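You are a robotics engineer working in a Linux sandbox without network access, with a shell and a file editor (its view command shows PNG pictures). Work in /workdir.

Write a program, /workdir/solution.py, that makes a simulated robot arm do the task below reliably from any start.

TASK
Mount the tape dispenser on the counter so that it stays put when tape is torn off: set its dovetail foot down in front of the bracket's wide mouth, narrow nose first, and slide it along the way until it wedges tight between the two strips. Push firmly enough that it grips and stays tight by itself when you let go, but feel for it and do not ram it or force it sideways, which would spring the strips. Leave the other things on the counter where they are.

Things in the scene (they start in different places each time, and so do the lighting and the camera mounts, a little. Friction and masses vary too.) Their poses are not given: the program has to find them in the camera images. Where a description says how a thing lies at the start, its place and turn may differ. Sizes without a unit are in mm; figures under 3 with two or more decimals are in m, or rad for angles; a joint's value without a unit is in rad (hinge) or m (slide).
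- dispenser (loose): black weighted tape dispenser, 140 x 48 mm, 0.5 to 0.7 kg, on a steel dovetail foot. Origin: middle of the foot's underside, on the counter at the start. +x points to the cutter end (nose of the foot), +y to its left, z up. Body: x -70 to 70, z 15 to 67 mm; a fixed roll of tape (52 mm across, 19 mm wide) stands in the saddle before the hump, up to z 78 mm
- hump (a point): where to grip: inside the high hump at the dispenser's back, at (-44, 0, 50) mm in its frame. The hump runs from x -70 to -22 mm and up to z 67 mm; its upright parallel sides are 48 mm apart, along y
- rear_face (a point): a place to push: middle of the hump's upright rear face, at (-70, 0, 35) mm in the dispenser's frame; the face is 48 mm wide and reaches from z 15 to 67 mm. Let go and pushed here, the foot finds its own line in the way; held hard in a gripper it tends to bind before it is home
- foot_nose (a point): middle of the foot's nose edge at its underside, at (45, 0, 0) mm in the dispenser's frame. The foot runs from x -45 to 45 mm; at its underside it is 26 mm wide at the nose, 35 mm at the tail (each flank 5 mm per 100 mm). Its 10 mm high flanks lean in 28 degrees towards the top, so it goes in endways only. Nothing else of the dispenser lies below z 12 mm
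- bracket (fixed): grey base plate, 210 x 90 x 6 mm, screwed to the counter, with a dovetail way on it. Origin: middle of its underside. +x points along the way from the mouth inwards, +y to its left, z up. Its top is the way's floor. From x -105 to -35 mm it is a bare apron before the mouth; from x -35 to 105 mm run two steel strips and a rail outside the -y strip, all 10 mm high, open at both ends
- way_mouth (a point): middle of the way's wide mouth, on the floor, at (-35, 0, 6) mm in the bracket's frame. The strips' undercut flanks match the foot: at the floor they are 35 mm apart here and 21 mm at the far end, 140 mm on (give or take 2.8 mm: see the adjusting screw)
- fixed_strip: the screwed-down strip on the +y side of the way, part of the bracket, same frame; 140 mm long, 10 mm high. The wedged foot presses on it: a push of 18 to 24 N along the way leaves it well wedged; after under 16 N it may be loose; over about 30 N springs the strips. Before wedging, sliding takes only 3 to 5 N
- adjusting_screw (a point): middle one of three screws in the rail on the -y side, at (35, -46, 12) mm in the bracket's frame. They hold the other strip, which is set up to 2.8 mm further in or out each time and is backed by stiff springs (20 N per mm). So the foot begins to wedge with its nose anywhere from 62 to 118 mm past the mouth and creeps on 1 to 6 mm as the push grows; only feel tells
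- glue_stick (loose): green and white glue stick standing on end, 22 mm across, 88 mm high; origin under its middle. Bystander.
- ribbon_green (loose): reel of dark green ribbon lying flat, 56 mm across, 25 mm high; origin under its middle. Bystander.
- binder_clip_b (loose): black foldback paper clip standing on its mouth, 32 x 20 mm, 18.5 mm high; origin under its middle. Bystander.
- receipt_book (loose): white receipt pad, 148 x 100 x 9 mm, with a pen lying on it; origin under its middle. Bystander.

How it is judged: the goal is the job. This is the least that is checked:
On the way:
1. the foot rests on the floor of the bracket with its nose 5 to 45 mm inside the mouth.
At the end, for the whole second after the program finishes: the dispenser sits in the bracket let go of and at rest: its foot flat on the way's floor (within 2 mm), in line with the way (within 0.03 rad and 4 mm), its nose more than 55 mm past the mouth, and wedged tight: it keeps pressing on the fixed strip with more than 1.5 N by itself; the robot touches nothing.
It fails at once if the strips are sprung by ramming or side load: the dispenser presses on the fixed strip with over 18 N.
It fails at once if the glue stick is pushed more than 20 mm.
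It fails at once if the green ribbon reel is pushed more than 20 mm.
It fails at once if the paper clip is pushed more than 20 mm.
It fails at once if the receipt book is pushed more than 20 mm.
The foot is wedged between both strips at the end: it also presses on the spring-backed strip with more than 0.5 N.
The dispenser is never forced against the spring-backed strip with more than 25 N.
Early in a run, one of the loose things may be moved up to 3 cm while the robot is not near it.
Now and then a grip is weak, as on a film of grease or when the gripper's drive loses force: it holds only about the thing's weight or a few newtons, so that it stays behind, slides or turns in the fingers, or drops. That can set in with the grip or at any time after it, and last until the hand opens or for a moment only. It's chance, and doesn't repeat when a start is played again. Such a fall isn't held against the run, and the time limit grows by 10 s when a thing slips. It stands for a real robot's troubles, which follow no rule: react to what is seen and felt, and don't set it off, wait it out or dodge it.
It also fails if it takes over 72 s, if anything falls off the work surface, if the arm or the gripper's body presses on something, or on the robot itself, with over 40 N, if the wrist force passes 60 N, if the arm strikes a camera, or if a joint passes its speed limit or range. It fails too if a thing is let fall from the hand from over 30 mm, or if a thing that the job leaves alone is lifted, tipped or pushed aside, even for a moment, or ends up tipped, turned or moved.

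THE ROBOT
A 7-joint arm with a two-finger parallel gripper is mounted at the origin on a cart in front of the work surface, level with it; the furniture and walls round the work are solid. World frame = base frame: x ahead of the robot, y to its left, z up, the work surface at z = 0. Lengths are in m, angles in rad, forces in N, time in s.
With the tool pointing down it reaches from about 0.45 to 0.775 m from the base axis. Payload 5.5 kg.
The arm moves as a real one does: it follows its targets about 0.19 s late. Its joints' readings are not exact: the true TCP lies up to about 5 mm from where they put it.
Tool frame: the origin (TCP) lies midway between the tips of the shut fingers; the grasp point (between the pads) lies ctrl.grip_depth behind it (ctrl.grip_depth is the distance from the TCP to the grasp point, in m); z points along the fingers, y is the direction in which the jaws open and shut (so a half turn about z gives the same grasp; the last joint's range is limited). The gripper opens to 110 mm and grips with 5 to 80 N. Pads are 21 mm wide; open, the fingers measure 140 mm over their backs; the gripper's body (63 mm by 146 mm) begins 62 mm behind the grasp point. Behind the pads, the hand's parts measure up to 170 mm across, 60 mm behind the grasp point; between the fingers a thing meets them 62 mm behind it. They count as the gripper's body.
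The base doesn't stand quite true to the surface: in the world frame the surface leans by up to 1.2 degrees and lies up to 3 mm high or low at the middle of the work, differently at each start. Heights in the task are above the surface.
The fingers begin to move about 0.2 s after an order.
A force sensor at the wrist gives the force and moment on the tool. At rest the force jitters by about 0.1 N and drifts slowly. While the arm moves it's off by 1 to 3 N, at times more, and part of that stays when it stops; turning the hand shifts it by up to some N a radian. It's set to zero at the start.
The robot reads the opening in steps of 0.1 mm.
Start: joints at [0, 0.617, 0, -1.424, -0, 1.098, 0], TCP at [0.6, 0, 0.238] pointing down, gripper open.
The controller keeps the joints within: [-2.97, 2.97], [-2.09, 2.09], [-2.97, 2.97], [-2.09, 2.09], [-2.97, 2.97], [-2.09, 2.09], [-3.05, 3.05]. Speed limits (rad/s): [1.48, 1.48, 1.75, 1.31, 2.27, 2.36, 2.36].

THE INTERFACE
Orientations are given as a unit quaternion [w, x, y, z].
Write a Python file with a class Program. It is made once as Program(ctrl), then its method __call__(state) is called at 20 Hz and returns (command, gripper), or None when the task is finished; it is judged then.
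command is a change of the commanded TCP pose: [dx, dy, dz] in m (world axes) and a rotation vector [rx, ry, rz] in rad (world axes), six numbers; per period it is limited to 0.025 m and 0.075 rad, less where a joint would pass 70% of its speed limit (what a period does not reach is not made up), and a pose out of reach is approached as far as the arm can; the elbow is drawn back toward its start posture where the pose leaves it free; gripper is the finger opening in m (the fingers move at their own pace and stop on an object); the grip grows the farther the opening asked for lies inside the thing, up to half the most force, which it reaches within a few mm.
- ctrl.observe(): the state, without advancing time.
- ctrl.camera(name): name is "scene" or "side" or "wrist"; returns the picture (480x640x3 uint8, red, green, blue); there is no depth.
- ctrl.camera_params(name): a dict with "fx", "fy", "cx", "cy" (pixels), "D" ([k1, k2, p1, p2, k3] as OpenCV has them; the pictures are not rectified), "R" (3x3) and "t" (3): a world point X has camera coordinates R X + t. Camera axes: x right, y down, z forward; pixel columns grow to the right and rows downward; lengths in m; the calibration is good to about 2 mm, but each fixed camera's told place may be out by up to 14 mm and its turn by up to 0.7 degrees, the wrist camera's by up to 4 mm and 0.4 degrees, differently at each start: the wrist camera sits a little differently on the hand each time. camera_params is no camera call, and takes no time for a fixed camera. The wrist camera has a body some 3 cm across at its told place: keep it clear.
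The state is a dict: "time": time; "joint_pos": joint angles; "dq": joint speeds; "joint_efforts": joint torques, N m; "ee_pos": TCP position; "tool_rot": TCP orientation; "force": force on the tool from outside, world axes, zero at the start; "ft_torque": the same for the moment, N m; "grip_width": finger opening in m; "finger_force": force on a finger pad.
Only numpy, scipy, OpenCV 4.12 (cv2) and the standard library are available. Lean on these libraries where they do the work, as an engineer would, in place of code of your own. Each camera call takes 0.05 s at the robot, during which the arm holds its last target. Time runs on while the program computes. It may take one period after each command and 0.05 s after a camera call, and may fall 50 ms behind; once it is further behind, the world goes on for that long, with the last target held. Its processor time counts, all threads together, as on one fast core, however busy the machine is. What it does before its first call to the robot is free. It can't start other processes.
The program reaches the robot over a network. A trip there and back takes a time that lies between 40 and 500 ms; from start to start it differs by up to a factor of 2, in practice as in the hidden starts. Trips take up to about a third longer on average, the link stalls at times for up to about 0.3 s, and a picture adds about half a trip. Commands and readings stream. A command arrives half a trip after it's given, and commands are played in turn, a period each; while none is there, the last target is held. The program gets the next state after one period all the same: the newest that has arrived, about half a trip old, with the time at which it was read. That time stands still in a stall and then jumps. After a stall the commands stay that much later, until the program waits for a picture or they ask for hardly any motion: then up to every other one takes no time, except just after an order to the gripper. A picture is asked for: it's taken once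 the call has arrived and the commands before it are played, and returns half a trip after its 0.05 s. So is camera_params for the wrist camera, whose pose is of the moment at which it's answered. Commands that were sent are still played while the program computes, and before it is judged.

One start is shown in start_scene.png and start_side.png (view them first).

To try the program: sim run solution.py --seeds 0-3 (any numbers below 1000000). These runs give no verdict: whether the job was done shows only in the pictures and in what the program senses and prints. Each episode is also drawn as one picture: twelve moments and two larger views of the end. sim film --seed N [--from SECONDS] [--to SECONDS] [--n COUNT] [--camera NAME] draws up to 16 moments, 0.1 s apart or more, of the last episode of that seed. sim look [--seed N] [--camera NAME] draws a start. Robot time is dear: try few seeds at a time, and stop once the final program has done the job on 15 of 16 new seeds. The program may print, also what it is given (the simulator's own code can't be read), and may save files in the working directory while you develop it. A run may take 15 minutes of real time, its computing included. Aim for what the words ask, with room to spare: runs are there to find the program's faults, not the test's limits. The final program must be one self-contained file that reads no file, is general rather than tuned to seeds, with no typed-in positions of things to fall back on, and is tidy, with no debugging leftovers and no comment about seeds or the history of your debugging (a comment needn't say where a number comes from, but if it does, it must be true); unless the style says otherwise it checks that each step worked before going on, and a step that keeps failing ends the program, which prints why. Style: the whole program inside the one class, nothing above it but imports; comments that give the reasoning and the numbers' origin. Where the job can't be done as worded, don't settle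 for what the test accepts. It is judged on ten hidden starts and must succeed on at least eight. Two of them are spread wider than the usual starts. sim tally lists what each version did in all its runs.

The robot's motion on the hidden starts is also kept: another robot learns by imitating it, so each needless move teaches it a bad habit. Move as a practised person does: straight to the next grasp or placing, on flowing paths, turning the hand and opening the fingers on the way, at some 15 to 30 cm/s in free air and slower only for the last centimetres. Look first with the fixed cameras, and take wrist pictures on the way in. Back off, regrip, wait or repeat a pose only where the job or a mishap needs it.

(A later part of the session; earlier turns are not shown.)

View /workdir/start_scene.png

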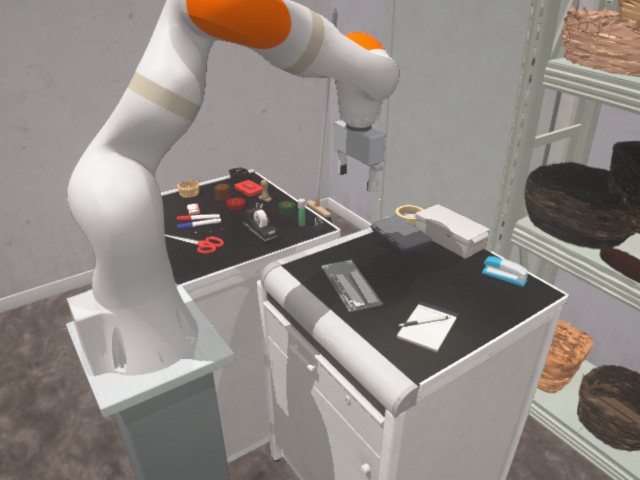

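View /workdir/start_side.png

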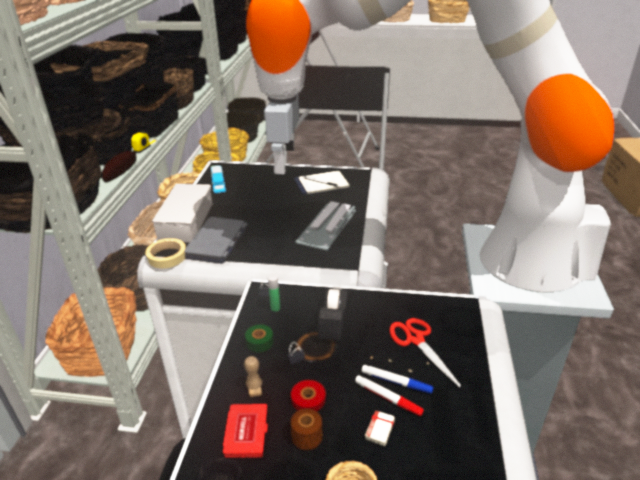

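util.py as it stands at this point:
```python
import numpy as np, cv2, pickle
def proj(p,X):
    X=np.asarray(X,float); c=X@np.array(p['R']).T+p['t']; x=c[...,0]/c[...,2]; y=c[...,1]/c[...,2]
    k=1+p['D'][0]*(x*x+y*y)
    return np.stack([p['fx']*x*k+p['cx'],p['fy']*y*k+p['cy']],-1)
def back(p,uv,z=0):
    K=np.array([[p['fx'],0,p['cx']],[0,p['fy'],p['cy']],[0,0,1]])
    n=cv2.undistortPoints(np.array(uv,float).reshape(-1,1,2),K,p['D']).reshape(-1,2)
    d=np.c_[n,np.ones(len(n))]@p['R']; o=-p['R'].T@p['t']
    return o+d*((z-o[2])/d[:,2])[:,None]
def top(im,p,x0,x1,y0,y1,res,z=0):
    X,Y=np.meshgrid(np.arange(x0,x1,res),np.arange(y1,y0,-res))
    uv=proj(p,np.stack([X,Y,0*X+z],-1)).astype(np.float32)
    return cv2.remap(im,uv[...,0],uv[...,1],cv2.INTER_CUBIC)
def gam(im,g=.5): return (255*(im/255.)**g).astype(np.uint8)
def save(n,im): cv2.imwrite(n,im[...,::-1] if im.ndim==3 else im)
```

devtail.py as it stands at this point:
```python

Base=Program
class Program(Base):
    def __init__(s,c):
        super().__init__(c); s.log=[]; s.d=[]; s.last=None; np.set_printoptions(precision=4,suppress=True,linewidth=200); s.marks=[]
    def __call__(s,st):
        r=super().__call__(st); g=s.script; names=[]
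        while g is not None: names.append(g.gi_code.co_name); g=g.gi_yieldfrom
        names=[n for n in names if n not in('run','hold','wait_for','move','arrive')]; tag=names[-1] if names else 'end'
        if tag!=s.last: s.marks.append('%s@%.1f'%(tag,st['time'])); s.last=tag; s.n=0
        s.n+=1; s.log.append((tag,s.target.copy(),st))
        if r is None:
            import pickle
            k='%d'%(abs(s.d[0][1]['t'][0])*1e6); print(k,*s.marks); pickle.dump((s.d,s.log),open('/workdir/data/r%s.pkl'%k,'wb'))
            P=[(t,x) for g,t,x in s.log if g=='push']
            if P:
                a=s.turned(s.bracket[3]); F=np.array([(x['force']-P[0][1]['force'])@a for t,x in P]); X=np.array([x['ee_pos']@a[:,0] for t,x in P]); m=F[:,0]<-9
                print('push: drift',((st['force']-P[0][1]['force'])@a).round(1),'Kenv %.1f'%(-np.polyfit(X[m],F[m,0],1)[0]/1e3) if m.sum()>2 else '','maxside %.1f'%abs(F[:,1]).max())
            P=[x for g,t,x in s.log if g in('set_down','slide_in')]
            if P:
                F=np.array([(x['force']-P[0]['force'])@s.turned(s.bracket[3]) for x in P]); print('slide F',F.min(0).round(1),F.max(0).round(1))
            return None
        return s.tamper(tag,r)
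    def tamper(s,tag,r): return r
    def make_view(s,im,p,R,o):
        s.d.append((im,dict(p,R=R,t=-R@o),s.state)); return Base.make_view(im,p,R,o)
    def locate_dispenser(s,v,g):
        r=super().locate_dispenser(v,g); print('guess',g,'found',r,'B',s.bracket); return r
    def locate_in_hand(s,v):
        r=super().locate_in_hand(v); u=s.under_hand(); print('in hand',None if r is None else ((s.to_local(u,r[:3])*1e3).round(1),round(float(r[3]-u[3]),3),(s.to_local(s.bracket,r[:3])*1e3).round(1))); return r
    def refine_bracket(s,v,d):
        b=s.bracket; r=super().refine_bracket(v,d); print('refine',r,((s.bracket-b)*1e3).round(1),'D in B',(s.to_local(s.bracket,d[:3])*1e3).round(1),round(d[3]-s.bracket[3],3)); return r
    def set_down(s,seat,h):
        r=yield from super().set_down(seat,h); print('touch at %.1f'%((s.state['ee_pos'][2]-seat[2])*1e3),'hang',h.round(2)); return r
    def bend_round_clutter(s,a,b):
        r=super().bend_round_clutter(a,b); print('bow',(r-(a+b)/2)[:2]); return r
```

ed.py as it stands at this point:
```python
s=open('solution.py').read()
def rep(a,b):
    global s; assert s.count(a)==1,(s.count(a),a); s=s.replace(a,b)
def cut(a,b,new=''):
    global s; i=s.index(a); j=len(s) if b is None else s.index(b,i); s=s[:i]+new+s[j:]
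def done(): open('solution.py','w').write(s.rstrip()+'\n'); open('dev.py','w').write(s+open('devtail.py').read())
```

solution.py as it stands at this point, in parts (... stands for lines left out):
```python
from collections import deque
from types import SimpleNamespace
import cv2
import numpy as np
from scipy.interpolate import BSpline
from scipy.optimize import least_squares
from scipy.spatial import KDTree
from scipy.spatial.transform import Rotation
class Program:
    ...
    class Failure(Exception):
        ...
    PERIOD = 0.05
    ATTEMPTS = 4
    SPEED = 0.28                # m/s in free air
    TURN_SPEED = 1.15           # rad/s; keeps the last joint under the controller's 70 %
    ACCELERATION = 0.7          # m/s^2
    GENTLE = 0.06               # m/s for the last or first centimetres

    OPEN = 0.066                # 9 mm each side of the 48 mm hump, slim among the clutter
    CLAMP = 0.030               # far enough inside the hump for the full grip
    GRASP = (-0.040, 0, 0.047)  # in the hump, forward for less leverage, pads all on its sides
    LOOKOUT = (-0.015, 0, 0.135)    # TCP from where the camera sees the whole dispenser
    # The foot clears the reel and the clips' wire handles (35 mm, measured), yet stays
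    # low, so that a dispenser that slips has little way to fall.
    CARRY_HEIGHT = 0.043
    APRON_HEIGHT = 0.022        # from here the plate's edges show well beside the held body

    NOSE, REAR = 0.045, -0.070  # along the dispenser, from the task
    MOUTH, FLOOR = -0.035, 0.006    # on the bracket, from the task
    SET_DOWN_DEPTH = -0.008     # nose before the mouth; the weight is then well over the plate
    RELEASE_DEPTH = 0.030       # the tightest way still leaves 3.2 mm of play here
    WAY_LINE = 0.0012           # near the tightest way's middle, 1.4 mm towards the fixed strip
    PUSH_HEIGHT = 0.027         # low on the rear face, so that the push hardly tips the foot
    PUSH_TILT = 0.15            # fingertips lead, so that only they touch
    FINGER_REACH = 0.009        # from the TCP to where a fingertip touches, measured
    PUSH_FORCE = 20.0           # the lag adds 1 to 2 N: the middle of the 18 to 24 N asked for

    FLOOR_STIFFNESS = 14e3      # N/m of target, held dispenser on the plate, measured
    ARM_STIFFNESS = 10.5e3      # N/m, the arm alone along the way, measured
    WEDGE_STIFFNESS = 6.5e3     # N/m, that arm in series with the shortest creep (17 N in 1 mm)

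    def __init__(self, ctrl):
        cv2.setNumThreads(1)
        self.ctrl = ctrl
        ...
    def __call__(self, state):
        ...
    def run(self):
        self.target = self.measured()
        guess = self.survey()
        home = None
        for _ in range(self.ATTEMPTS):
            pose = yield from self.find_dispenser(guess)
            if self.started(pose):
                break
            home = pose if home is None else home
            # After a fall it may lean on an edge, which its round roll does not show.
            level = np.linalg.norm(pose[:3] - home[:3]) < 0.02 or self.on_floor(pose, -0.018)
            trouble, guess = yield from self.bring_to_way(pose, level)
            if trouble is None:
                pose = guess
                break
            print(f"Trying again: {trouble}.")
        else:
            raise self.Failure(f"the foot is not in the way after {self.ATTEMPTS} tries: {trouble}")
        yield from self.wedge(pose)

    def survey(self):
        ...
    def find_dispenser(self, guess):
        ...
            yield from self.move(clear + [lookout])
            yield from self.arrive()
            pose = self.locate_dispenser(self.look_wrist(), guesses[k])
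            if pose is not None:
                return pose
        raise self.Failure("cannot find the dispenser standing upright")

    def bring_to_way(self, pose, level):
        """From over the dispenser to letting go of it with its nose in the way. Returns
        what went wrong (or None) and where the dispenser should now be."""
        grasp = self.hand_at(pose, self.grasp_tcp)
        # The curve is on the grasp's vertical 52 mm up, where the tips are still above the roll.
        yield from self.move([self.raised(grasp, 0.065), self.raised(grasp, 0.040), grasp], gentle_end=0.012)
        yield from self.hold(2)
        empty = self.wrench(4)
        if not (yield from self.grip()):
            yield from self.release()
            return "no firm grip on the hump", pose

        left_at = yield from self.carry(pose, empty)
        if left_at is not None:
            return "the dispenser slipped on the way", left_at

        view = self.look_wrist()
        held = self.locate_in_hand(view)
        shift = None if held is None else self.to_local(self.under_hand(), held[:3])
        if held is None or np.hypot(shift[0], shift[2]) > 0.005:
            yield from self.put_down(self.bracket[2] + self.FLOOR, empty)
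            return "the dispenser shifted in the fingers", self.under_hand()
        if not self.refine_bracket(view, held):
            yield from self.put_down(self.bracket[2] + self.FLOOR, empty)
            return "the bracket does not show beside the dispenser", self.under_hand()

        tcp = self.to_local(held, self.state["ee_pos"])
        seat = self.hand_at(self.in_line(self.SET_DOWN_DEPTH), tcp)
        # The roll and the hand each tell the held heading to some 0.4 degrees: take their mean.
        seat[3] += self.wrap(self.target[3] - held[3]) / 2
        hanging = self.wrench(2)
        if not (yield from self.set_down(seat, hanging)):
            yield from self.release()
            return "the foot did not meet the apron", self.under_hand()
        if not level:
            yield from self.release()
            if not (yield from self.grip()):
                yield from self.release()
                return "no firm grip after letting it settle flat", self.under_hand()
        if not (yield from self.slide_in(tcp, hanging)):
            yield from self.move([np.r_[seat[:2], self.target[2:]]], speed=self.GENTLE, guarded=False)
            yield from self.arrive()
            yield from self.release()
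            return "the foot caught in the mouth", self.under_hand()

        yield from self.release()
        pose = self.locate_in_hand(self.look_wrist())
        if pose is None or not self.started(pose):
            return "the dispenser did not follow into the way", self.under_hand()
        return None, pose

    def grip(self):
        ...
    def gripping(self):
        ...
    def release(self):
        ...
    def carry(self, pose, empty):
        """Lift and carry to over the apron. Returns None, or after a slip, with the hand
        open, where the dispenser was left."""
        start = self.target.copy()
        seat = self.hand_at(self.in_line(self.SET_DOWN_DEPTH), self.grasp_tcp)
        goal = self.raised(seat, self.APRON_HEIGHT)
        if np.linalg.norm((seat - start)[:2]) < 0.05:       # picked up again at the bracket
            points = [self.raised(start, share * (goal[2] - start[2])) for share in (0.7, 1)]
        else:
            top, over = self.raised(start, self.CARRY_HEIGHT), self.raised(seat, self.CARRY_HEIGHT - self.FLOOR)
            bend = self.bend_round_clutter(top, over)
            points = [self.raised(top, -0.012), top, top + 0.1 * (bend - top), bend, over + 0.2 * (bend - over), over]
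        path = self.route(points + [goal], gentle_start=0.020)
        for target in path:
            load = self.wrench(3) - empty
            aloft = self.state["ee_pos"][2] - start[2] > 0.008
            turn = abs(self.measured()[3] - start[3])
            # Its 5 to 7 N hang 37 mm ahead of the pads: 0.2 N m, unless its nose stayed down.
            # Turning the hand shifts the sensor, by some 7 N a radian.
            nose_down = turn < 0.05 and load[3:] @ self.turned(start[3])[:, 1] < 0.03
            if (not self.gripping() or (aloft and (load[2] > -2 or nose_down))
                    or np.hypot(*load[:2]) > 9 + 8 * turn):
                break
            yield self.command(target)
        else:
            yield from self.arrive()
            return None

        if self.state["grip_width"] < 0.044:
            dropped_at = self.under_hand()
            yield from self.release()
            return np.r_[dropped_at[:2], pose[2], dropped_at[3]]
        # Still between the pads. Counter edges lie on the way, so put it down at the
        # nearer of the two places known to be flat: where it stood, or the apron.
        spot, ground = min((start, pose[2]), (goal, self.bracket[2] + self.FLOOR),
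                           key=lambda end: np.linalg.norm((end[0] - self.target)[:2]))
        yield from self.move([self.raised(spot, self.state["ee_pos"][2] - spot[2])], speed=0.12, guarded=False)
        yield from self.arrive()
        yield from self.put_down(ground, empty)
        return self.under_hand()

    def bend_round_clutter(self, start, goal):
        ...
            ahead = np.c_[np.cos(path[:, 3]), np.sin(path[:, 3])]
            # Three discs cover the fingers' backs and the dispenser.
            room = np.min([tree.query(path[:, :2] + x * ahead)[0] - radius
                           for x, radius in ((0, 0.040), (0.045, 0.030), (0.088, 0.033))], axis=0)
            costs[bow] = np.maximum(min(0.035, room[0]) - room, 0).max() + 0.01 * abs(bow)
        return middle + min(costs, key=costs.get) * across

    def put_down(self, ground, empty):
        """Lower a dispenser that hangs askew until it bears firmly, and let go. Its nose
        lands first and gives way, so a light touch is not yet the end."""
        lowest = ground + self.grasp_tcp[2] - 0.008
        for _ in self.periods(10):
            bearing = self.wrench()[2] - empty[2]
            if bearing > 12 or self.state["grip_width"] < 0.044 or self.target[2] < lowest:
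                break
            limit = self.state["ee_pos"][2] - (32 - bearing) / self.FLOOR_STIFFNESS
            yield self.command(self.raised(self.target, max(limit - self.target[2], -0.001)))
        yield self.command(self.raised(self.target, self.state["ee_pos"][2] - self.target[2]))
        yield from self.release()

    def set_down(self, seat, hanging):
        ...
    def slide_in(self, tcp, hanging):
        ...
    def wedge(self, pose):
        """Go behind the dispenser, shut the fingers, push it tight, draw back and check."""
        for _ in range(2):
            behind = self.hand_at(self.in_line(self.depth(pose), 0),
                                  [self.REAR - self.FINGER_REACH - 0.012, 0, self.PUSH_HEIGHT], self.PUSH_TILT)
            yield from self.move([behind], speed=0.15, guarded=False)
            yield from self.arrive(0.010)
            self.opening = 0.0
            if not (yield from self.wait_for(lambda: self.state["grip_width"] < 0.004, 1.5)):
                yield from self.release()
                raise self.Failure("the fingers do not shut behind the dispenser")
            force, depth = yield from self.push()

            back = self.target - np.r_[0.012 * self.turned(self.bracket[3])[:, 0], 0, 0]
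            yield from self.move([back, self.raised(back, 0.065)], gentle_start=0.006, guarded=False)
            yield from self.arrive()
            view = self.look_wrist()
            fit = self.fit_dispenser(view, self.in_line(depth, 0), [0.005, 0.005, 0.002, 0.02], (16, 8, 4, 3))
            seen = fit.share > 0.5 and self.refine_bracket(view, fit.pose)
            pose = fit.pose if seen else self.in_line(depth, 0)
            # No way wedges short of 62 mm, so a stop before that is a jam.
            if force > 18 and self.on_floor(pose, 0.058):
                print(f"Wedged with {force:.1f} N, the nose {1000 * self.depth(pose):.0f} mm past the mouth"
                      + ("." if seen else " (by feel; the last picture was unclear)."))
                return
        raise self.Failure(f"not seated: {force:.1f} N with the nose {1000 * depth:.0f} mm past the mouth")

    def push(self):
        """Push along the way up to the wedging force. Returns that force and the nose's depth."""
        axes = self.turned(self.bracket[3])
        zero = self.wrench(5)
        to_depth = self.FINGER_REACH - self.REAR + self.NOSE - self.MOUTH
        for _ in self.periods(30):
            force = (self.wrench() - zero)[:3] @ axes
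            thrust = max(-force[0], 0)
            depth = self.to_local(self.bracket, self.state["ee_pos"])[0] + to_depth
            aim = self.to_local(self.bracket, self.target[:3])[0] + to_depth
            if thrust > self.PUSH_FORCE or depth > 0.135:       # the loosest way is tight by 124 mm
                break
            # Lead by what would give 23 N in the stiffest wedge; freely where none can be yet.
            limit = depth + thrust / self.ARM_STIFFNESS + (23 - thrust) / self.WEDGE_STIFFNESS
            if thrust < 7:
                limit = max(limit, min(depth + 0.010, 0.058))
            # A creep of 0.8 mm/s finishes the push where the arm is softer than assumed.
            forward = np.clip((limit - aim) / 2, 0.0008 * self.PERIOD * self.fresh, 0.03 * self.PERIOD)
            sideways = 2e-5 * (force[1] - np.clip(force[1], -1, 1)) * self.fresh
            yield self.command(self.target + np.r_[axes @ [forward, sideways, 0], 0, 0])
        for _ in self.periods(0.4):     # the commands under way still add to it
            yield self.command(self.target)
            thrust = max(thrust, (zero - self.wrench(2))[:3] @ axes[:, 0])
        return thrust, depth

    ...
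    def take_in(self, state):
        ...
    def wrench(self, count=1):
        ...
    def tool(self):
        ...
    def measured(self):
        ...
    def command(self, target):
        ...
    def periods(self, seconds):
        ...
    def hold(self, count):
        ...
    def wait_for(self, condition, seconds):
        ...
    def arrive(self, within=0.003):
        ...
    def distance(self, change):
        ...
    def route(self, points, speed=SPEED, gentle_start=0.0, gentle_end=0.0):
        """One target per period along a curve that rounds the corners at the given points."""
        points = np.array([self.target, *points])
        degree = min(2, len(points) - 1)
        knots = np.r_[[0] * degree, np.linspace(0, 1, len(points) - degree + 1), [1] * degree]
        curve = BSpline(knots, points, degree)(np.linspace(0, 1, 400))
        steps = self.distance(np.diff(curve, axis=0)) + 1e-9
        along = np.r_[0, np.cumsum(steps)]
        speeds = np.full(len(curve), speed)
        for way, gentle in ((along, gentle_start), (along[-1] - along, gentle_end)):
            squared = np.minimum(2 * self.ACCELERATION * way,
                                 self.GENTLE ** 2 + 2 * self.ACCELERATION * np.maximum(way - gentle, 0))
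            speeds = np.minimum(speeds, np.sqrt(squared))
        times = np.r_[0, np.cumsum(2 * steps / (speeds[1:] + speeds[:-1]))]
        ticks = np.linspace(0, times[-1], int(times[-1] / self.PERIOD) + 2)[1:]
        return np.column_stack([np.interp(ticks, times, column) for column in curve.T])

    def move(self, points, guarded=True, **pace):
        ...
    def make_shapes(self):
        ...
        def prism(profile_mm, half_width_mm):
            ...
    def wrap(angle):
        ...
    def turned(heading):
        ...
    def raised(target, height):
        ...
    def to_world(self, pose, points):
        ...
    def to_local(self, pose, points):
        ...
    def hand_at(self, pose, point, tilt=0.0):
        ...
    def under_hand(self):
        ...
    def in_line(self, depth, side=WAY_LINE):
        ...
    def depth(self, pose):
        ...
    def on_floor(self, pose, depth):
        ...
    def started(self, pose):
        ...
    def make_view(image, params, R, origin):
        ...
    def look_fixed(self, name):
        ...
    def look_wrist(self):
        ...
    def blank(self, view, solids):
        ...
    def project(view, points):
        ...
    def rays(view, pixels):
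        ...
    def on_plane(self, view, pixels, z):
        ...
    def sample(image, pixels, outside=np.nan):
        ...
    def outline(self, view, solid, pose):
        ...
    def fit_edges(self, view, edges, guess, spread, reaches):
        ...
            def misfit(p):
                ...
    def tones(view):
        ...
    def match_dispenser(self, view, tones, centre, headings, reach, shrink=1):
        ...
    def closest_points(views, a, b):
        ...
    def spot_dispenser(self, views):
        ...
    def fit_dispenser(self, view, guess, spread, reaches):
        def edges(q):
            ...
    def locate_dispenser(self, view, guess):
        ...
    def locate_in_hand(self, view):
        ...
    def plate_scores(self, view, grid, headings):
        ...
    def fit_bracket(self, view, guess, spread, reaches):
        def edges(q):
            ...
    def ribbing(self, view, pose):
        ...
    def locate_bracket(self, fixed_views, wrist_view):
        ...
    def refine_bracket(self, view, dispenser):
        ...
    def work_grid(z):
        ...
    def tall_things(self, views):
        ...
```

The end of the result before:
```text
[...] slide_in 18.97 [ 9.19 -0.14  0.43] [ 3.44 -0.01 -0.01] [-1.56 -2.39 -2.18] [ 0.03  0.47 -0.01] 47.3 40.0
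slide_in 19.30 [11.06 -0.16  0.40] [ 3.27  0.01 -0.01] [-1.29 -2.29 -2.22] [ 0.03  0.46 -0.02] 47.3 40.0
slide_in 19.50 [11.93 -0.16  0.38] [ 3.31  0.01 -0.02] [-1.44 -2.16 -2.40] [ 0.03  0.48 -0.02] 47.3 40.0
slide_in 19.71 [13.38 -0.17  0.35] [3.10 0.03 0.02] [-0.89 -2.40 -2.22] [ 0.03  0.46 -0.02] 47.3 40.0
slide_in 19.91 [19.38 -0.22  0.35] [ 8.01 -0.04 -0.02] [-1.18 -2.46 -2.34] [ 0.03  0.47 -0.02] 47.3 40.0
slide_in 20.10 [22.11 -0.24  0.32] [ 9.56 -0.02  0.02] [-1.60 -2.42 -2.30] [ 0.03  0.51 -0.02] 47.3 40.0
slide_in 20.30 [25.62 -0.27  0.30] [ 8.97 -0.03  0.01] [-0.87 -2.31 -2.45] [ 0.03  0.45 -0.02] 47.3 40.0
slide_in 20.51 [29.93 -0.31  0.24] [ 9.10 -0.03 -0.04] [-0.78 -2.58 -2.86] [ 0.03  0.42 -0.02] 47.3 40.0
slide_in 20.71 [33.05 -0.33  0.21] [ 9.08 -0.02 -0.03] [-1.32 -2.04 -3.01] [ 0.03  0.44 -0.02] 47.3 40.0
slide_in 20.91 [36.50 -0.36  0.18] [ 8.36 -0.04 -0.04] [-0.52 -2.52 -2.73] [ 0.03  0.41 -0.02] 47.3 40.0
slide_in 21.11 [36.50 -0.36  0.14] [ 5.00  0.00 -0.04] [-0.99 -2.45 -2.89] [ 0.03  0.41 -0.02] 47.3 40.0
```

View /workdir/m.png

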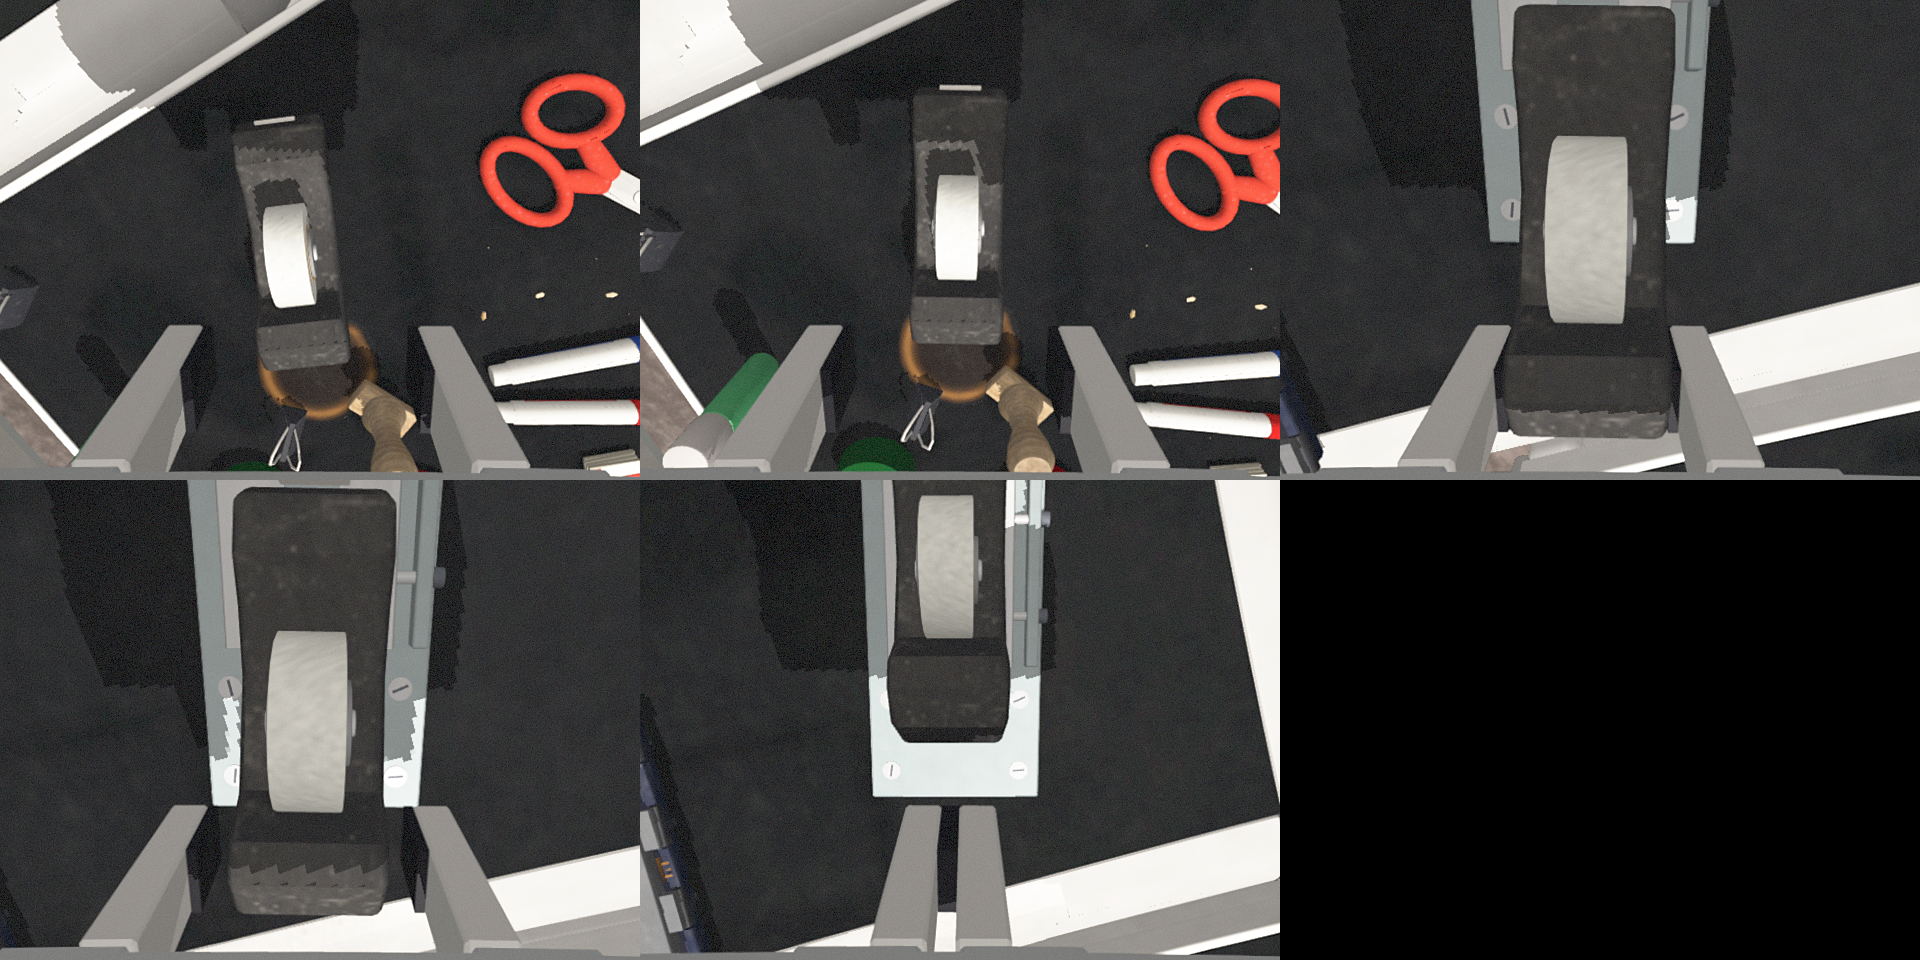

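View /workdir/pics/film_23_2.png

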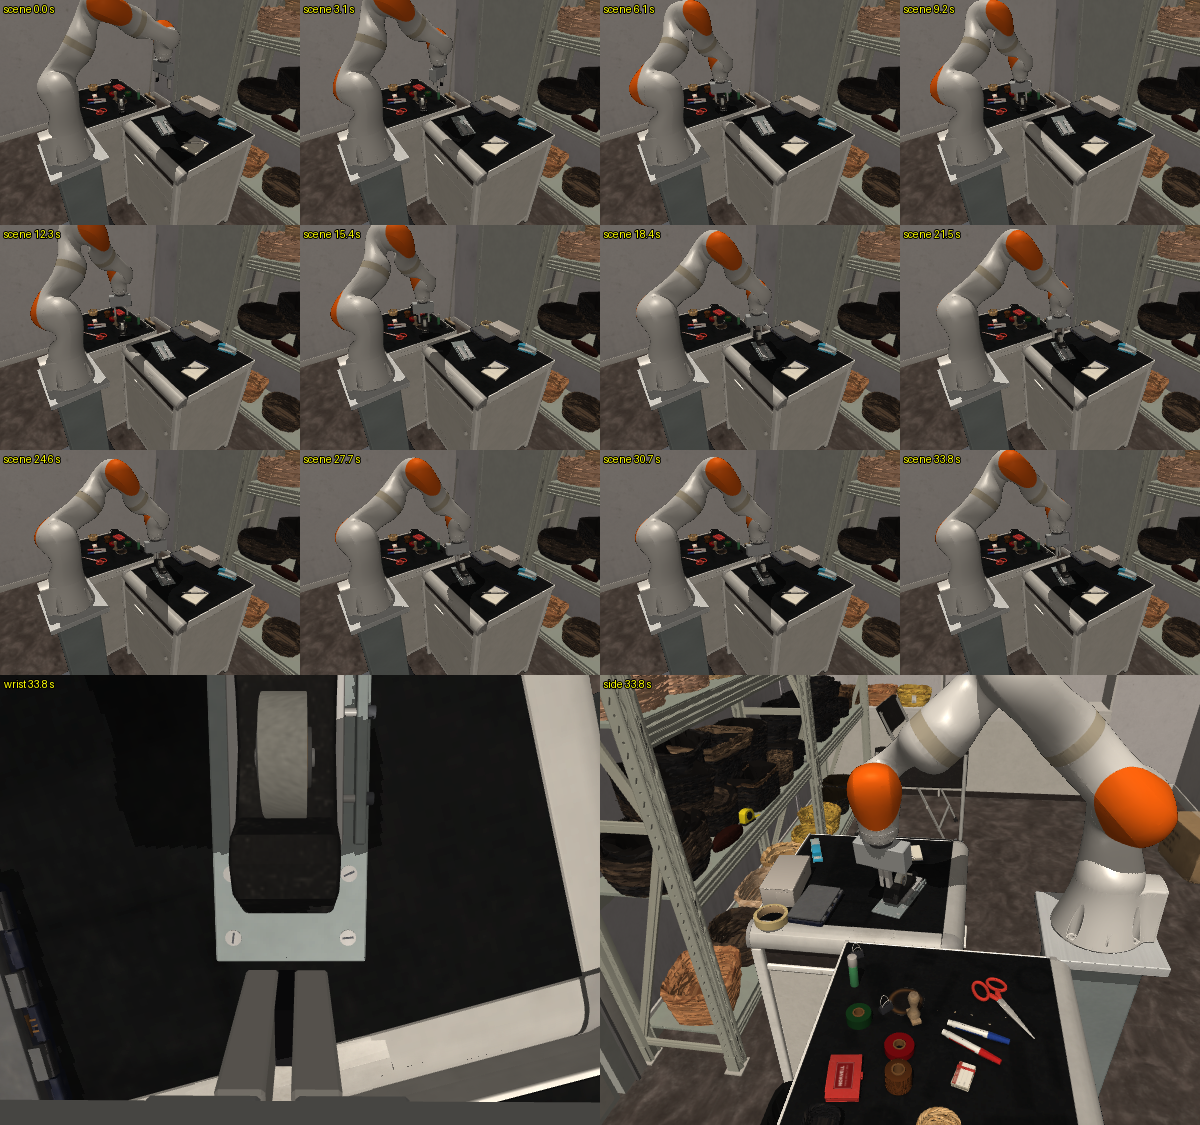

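```bash
cd /workdir; python3 - <<'E'
from ed import *
rep("    GRASP = (-0.040, 0, 0.047)","    EASED = 0.0468              # a light hold, in which the dispenser can turn and give\n    GRASP = (-0.036, 0, 0.045)")
cut("    FLOOR_STIFFNESS =","\n\n    def __init__","""    FLOOR_STIFFNESS = 25e3      # N/m of target, held dispenser on the plate; 14 to 28 N/mm measured
    ARM_STIFFNESS = 10.5e3      # N/m, the arm alone along the way, measured
    # Arm and wedge in series measured 2 to 3 N/mm. With this figure even the task's
    # shortest creep (17 N in 1 mm, 6.5 N/mm with the arm) stays under 30 N.
    WEDGE_STIFFNESS = 5e3""")
cut("        view = self.look_wrist()\n        held =","        if not (yield from self.slide_in","""        view = self.look_wrist()
        held = self.locate_in_hand(view)
        shift = np.zeros(3) if held is None else self.to_local(self.under_hand(), held[:3])
        # A nose that has merely sagged comes level again as the foot is set down.
        if held is None or abs(shift[0]) > 0.006 or abs(shift[2]) > 0.015:
            yield from self.put_down(self.bracket[2] + self.FLOOR, held)
            return "the dispenser shifted in the fingers", self.under_hand()
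        if not self.refine_bracket(view, held):
            yield from self.put_down(self.bracket[2] + self.FLOOR, held)
            return "the bracket does not show beside the dispenser", self.under_hand()

        tcp = self.grasp_tcp - shift * [1, 1, 0]
        seat = self.hand_at(self.in_line(self.SET_DOWN_DEPTH), tcp)
        # The roll and the hand each tell the held heading to about half a degree: take their mean.
        seat[3] += self.wrap(self.target[3] - held[3]) / 2
        hanging = np.r_[self.wrench(2)[:2], empty[2] - self.WEIGHT]
        yield from self.lower(seat, held)
        if not (yield from self.wait_for(lambda: self.wrench()[2] - hanging[2] > 1, 1.5)):
            yield from self.release()
            return "the foot did not meet the apron", self.under_hand()
""")
rep("    MOUTH, FLOOR","    WEIGHT = 5.9                # N, the middle of the task's 0.5 to 0.7 kg\n    MOUTH, FLOOR")
cut("            home = pose if","            trouble, guess"); rep("        home = None\n",""); rep("bring_to_way(pose, level)","bring_to_way(pose)"); rep("bring_to_way(self, pose, level)","bring_to_way(self, pose)")
cut("        # Still between the pads","    def bend_round","""        # Still between the pads. Counter edges lie on the way, so take it gently to the
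        # nearer of the two places known to be flat: where it stood, or the apron.
        spot = min(start, goal, key=lambda end: np.linalg.norm((end - self.target)[:2]))
        above = self.raised(spot, self.target[2] - spot[2])
        yield from self.move([above, goal] if spot is goal else [above], speed=0.12, guarded=False)
        yield from self.arrive()
        if spot is goal:
            return None
        yield from self.put_down(pose[2], self.locate_in_hand(self.look_wrist()))
        return self.under_hand()

""")
cut("    def put_down","    def wedge","""    def lower(self, seat, held):
        \"\"\"Lower the hand to seat, easing the grip just before the foot lands. The foot then
        lies flat by itself, and the pictures' 2 mm of height error only slide the pads.\"\"\"
        height = self.target[2] - seat[2]
        if held is not None:
            # A sagging nose hangs about twice as low as the roll, being twice as far from the pads.
            height = min(height, 0.005 + 2 * max(self.under_hand()[2] - held[2], 0))
        above = self.raised(seat, max(height, (self.target[2] - seat[2]) / 2))
        for target in self.route([above, seat], speed=0.03):
            if target[2] - seat[2] < height:
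                self.opening = self.EASED
            yield self.command(target)

    def put_down(self, ground, held):
        yield from self.lower(np.r_[self.target[:2], ground + self.grasp_tcp[2], self.target[3:]], held)
        yield from self.arrive()
        yield from self.release()

    def slide_in(self, tcp, hanging):
        \"\"\"Slide the lightly held foot into the mouth, giving way upwards and sideways.\"\"\"
        axes = self.turned(self.bracket[3])
        at_mouth = self.MOUTH - self.NOSE + tcp[0]
        goal = at_mouth + self.RELEASE_DEPTH
        for _ in self.periods(10):
            force = (self.wrench()[:3] - hanging) @ axes
            here = self.to_local(self.bracket, self.state["ee_pos"])
            aim = self.to_local(self.bracket, self.target[:3])
            # More than the floor's friction (0.55 of the load at most, measured) is a catch.
            if -force[0] > 6 + 0.55 * max(force[2], 0) or abs(force[1]) > 10:
                yield self.command(np.r_[self.state["ee_pos"], self.target[3:]])
                return here[0] > at_mouth + 0.010       # once inside, it finds its line when let go
            if here[0] > goal - 0.006:
                return True
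            # Slower until the nose is surely inside, as it could butt on a strip's end.
            lead = 0.007 if here[0] < at_mouth + 0.003 else 0.014
            forward = np.clip(min((here[0] + lead - aim[0]) / 2, goal - aim[0]), 0, 0.03 * self.PERIOD)
            sideways = 2e-5 * (force[1] - np.clip(force[1], -2, 2)) * self.fresh
            upwards = 0.08 * max(force[2] - 1.5 * self.WEIGHT, 0) / self.FLOOR_STIFFNESS * self.fresh
            yield self.command(self.target + np.r_[axes @ [forward, sideways, upwards], 0, 0])
        return False

""")
cut("        speeds = np.full(len(curve)","        times =","""        # Bends are taken at no more than the set acceleration: a jolt tips the load in the pads.
        directions = np.diff(curve[:, :3], axis=0) / steps[:, None]
        bending = np.linalg.norm(np.diff(directions, axis=0), axis=1) / steps[1:]
        caps = np.r_[0, np.minimum(self.ACCELERATION / (bending + 1e-6), speed ** 2), 0]
        gentle = (along < gentle_start) | (along > along[-1] - gentle_end)
        caps[gentle] = np.minimum(caps[gentle], self.GENTLE ** 2)
        speeds = np.sqrt((caps + 2 * self.ACCELERATION * abs(along - along[:, None])).min(1))
""")
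rep("# Lead by what would give 23 N in the stiffest wedge;","# Lead by what would give 23 N in a stiff wedge;")
rep("min(depth + 0.010, 0.058)","min(depth + 0.012, 0.058)")
t=open('devtail.py').read()
a=t.index("    def set_down"); b=t.index("    def bend_round"); t=t[:a]+t[b:]
t=t.replace("'set_down'","'lower'").replace("F.max(0).round(1))","F.max(0).round(1),'pad',round(P[-1]['finger_force'],1))"); open('devtail.py','w').write(t)
done()
E
cat > rp.py <<'E'
from util import *; import sys
from solution import Program as P
s=P.__new__(P); s.make_shapes(); np.set_printoptions(precision=3,suppress=True,linewidth=200)
d,l=pickle.load(open(sys.argv[1],'rb'))
vs=[s.make_view(im,p,p['R'],-p['R'].T@p['t']) for im,p,_ in d[:4]]; w=vs[2]; w.grey[310:,:160]=np.nan; w.grey[310:,460:]=np.nan; w.grey[440:]=np.nan
o=[v.origin.copy() for v in vs]; print(s.locate_bracket(vs[:2],w),[v.origin-x for v,x in zip(vs,o)]); print(s.spot_dispenser(vs[:2]))
save('m.png',gam(np.vstack([np.hstack([d[0][0],d[1][0]]),np.hstack([d[2][0],d[3][0]])]),.7))
E
python3 rp.py data/r410276.pkl; sim run dev.py --seeds 5-6
```

View /workdir/m.png

```text
[ 0.501 -0.155 -0.012 -1.519] [array([-0.007, -0.005, -0.   ]), array([-0.012,  0.03 , -0.   ]), array([0., 0., 0.]), array([0., 0., 0.])]
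[array([ 0.386,  0.239,  0.   , -1.309]), array([0.3  , 0.249, 0.   , 1.309]), array([0.347, 0.598, 0.   , 1.833]), array([ 0.563, -0.423,  0.   ,  1.309])]
seed 5: ran (26.39 s, 1.0 s of it while the program computed)
  peaks (forces smoothed over 0.04 s; joint_speed as a share of its limit): {'wrist_N': 21.93, 'joint_speed': 0.59}
  printed:
    guess [ 0.4459  0.27   -0.     -1.8326] found [ 0.4418  0.2642 -0.0019 -1.8778] B [ 0.6283 -0.1375 -0.0084 -1.7285]
    bow [0. 0.]
    in hand (array([-0.4, -0.7, -1.6]), 0.009, array([-88.4,   0.3,  26.2]))
    refine True [-5.1 -2.2  0.9  3. ] D in B [-91.4   5.2  25.3] 0.006
    in hand (array([-0.8, -0.3, -2.3]), 0.005, array([-50.4,   1.6,   3.8]))
    refine True [-0.2  0.2 -0.3 -4.9] D in B [16.7  0.2  6.4] 0.004
    Wedged with 21.7 N, the nose 97 mm past the mouth.
    416477 find_dispenser@0.0 bring_to_way@4.5 grip@6.1 carry@6.7 lower@9.5 bring_to_way@10.7 slide_in@11.2 release@13.2 wedge@13.5 push@15.4 wedge@23.5 end@24.6
    push: drift [0.  0.3 0.2] Kenv 2.8 maxside 2.3
    slide F [-3.1 -0.9  0. ] [0.  0.4 3.8] pad 27.3
seed 6: ran (24.19 s, 0.75 s of it while the program computed)
  peaks (forces smoothed over 0.04 s; joint_speed as a share of its limit): {'wrist_N': 28.97, 'joint_speed': 0.61}
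  printed:
    guess [ 0.4311  0.2054  0.     -1.309 ] found [ 0.4337  0.1945  0.0053 -1.3285] B [ 0.6081 -0.1135 -0.     -1.6599]
    bow [0. 0.]
    in hand (array([ 0.1, -0.8, -1.5]), 0.002, array([-87.9,   0.1,  26.3]))
    refine True [-2.  -0.9  0.1 -3. ] D in B [-89.    1.8  26.2] 0.005
    in hand (array([-0.4, -0.1, -1.4]), 0.001, array([-50.5,   1.8,   5.7]))
    refine True [0.2 1.  0.4 1.5] D in B [5.4 1.4 7.2] 0.002
    Wedged with 22.3 N, the nose 85 mm past the mouth.
    411414 find_dispenser@0.0 bring_to_way@3.5 grip@5.0 carry@5.5 lower@8.1 slide_in@9.2 release@11.5 wedge@11.8 push@13.9 wedge@21.4 end@22.5
    push: drift [-0.9  0.2  0.3] Kenv 4.9 maxside 1.3
    slide F [-19.5  -4.9   0. ] [ 0.1  0.9 28.8] pad 24.6
seed 5 drawn, picture: /workdir/pics/film_25_5.png
seed 6 drawn, picture: /workdir/pics/film_25_6.png
2 run
```

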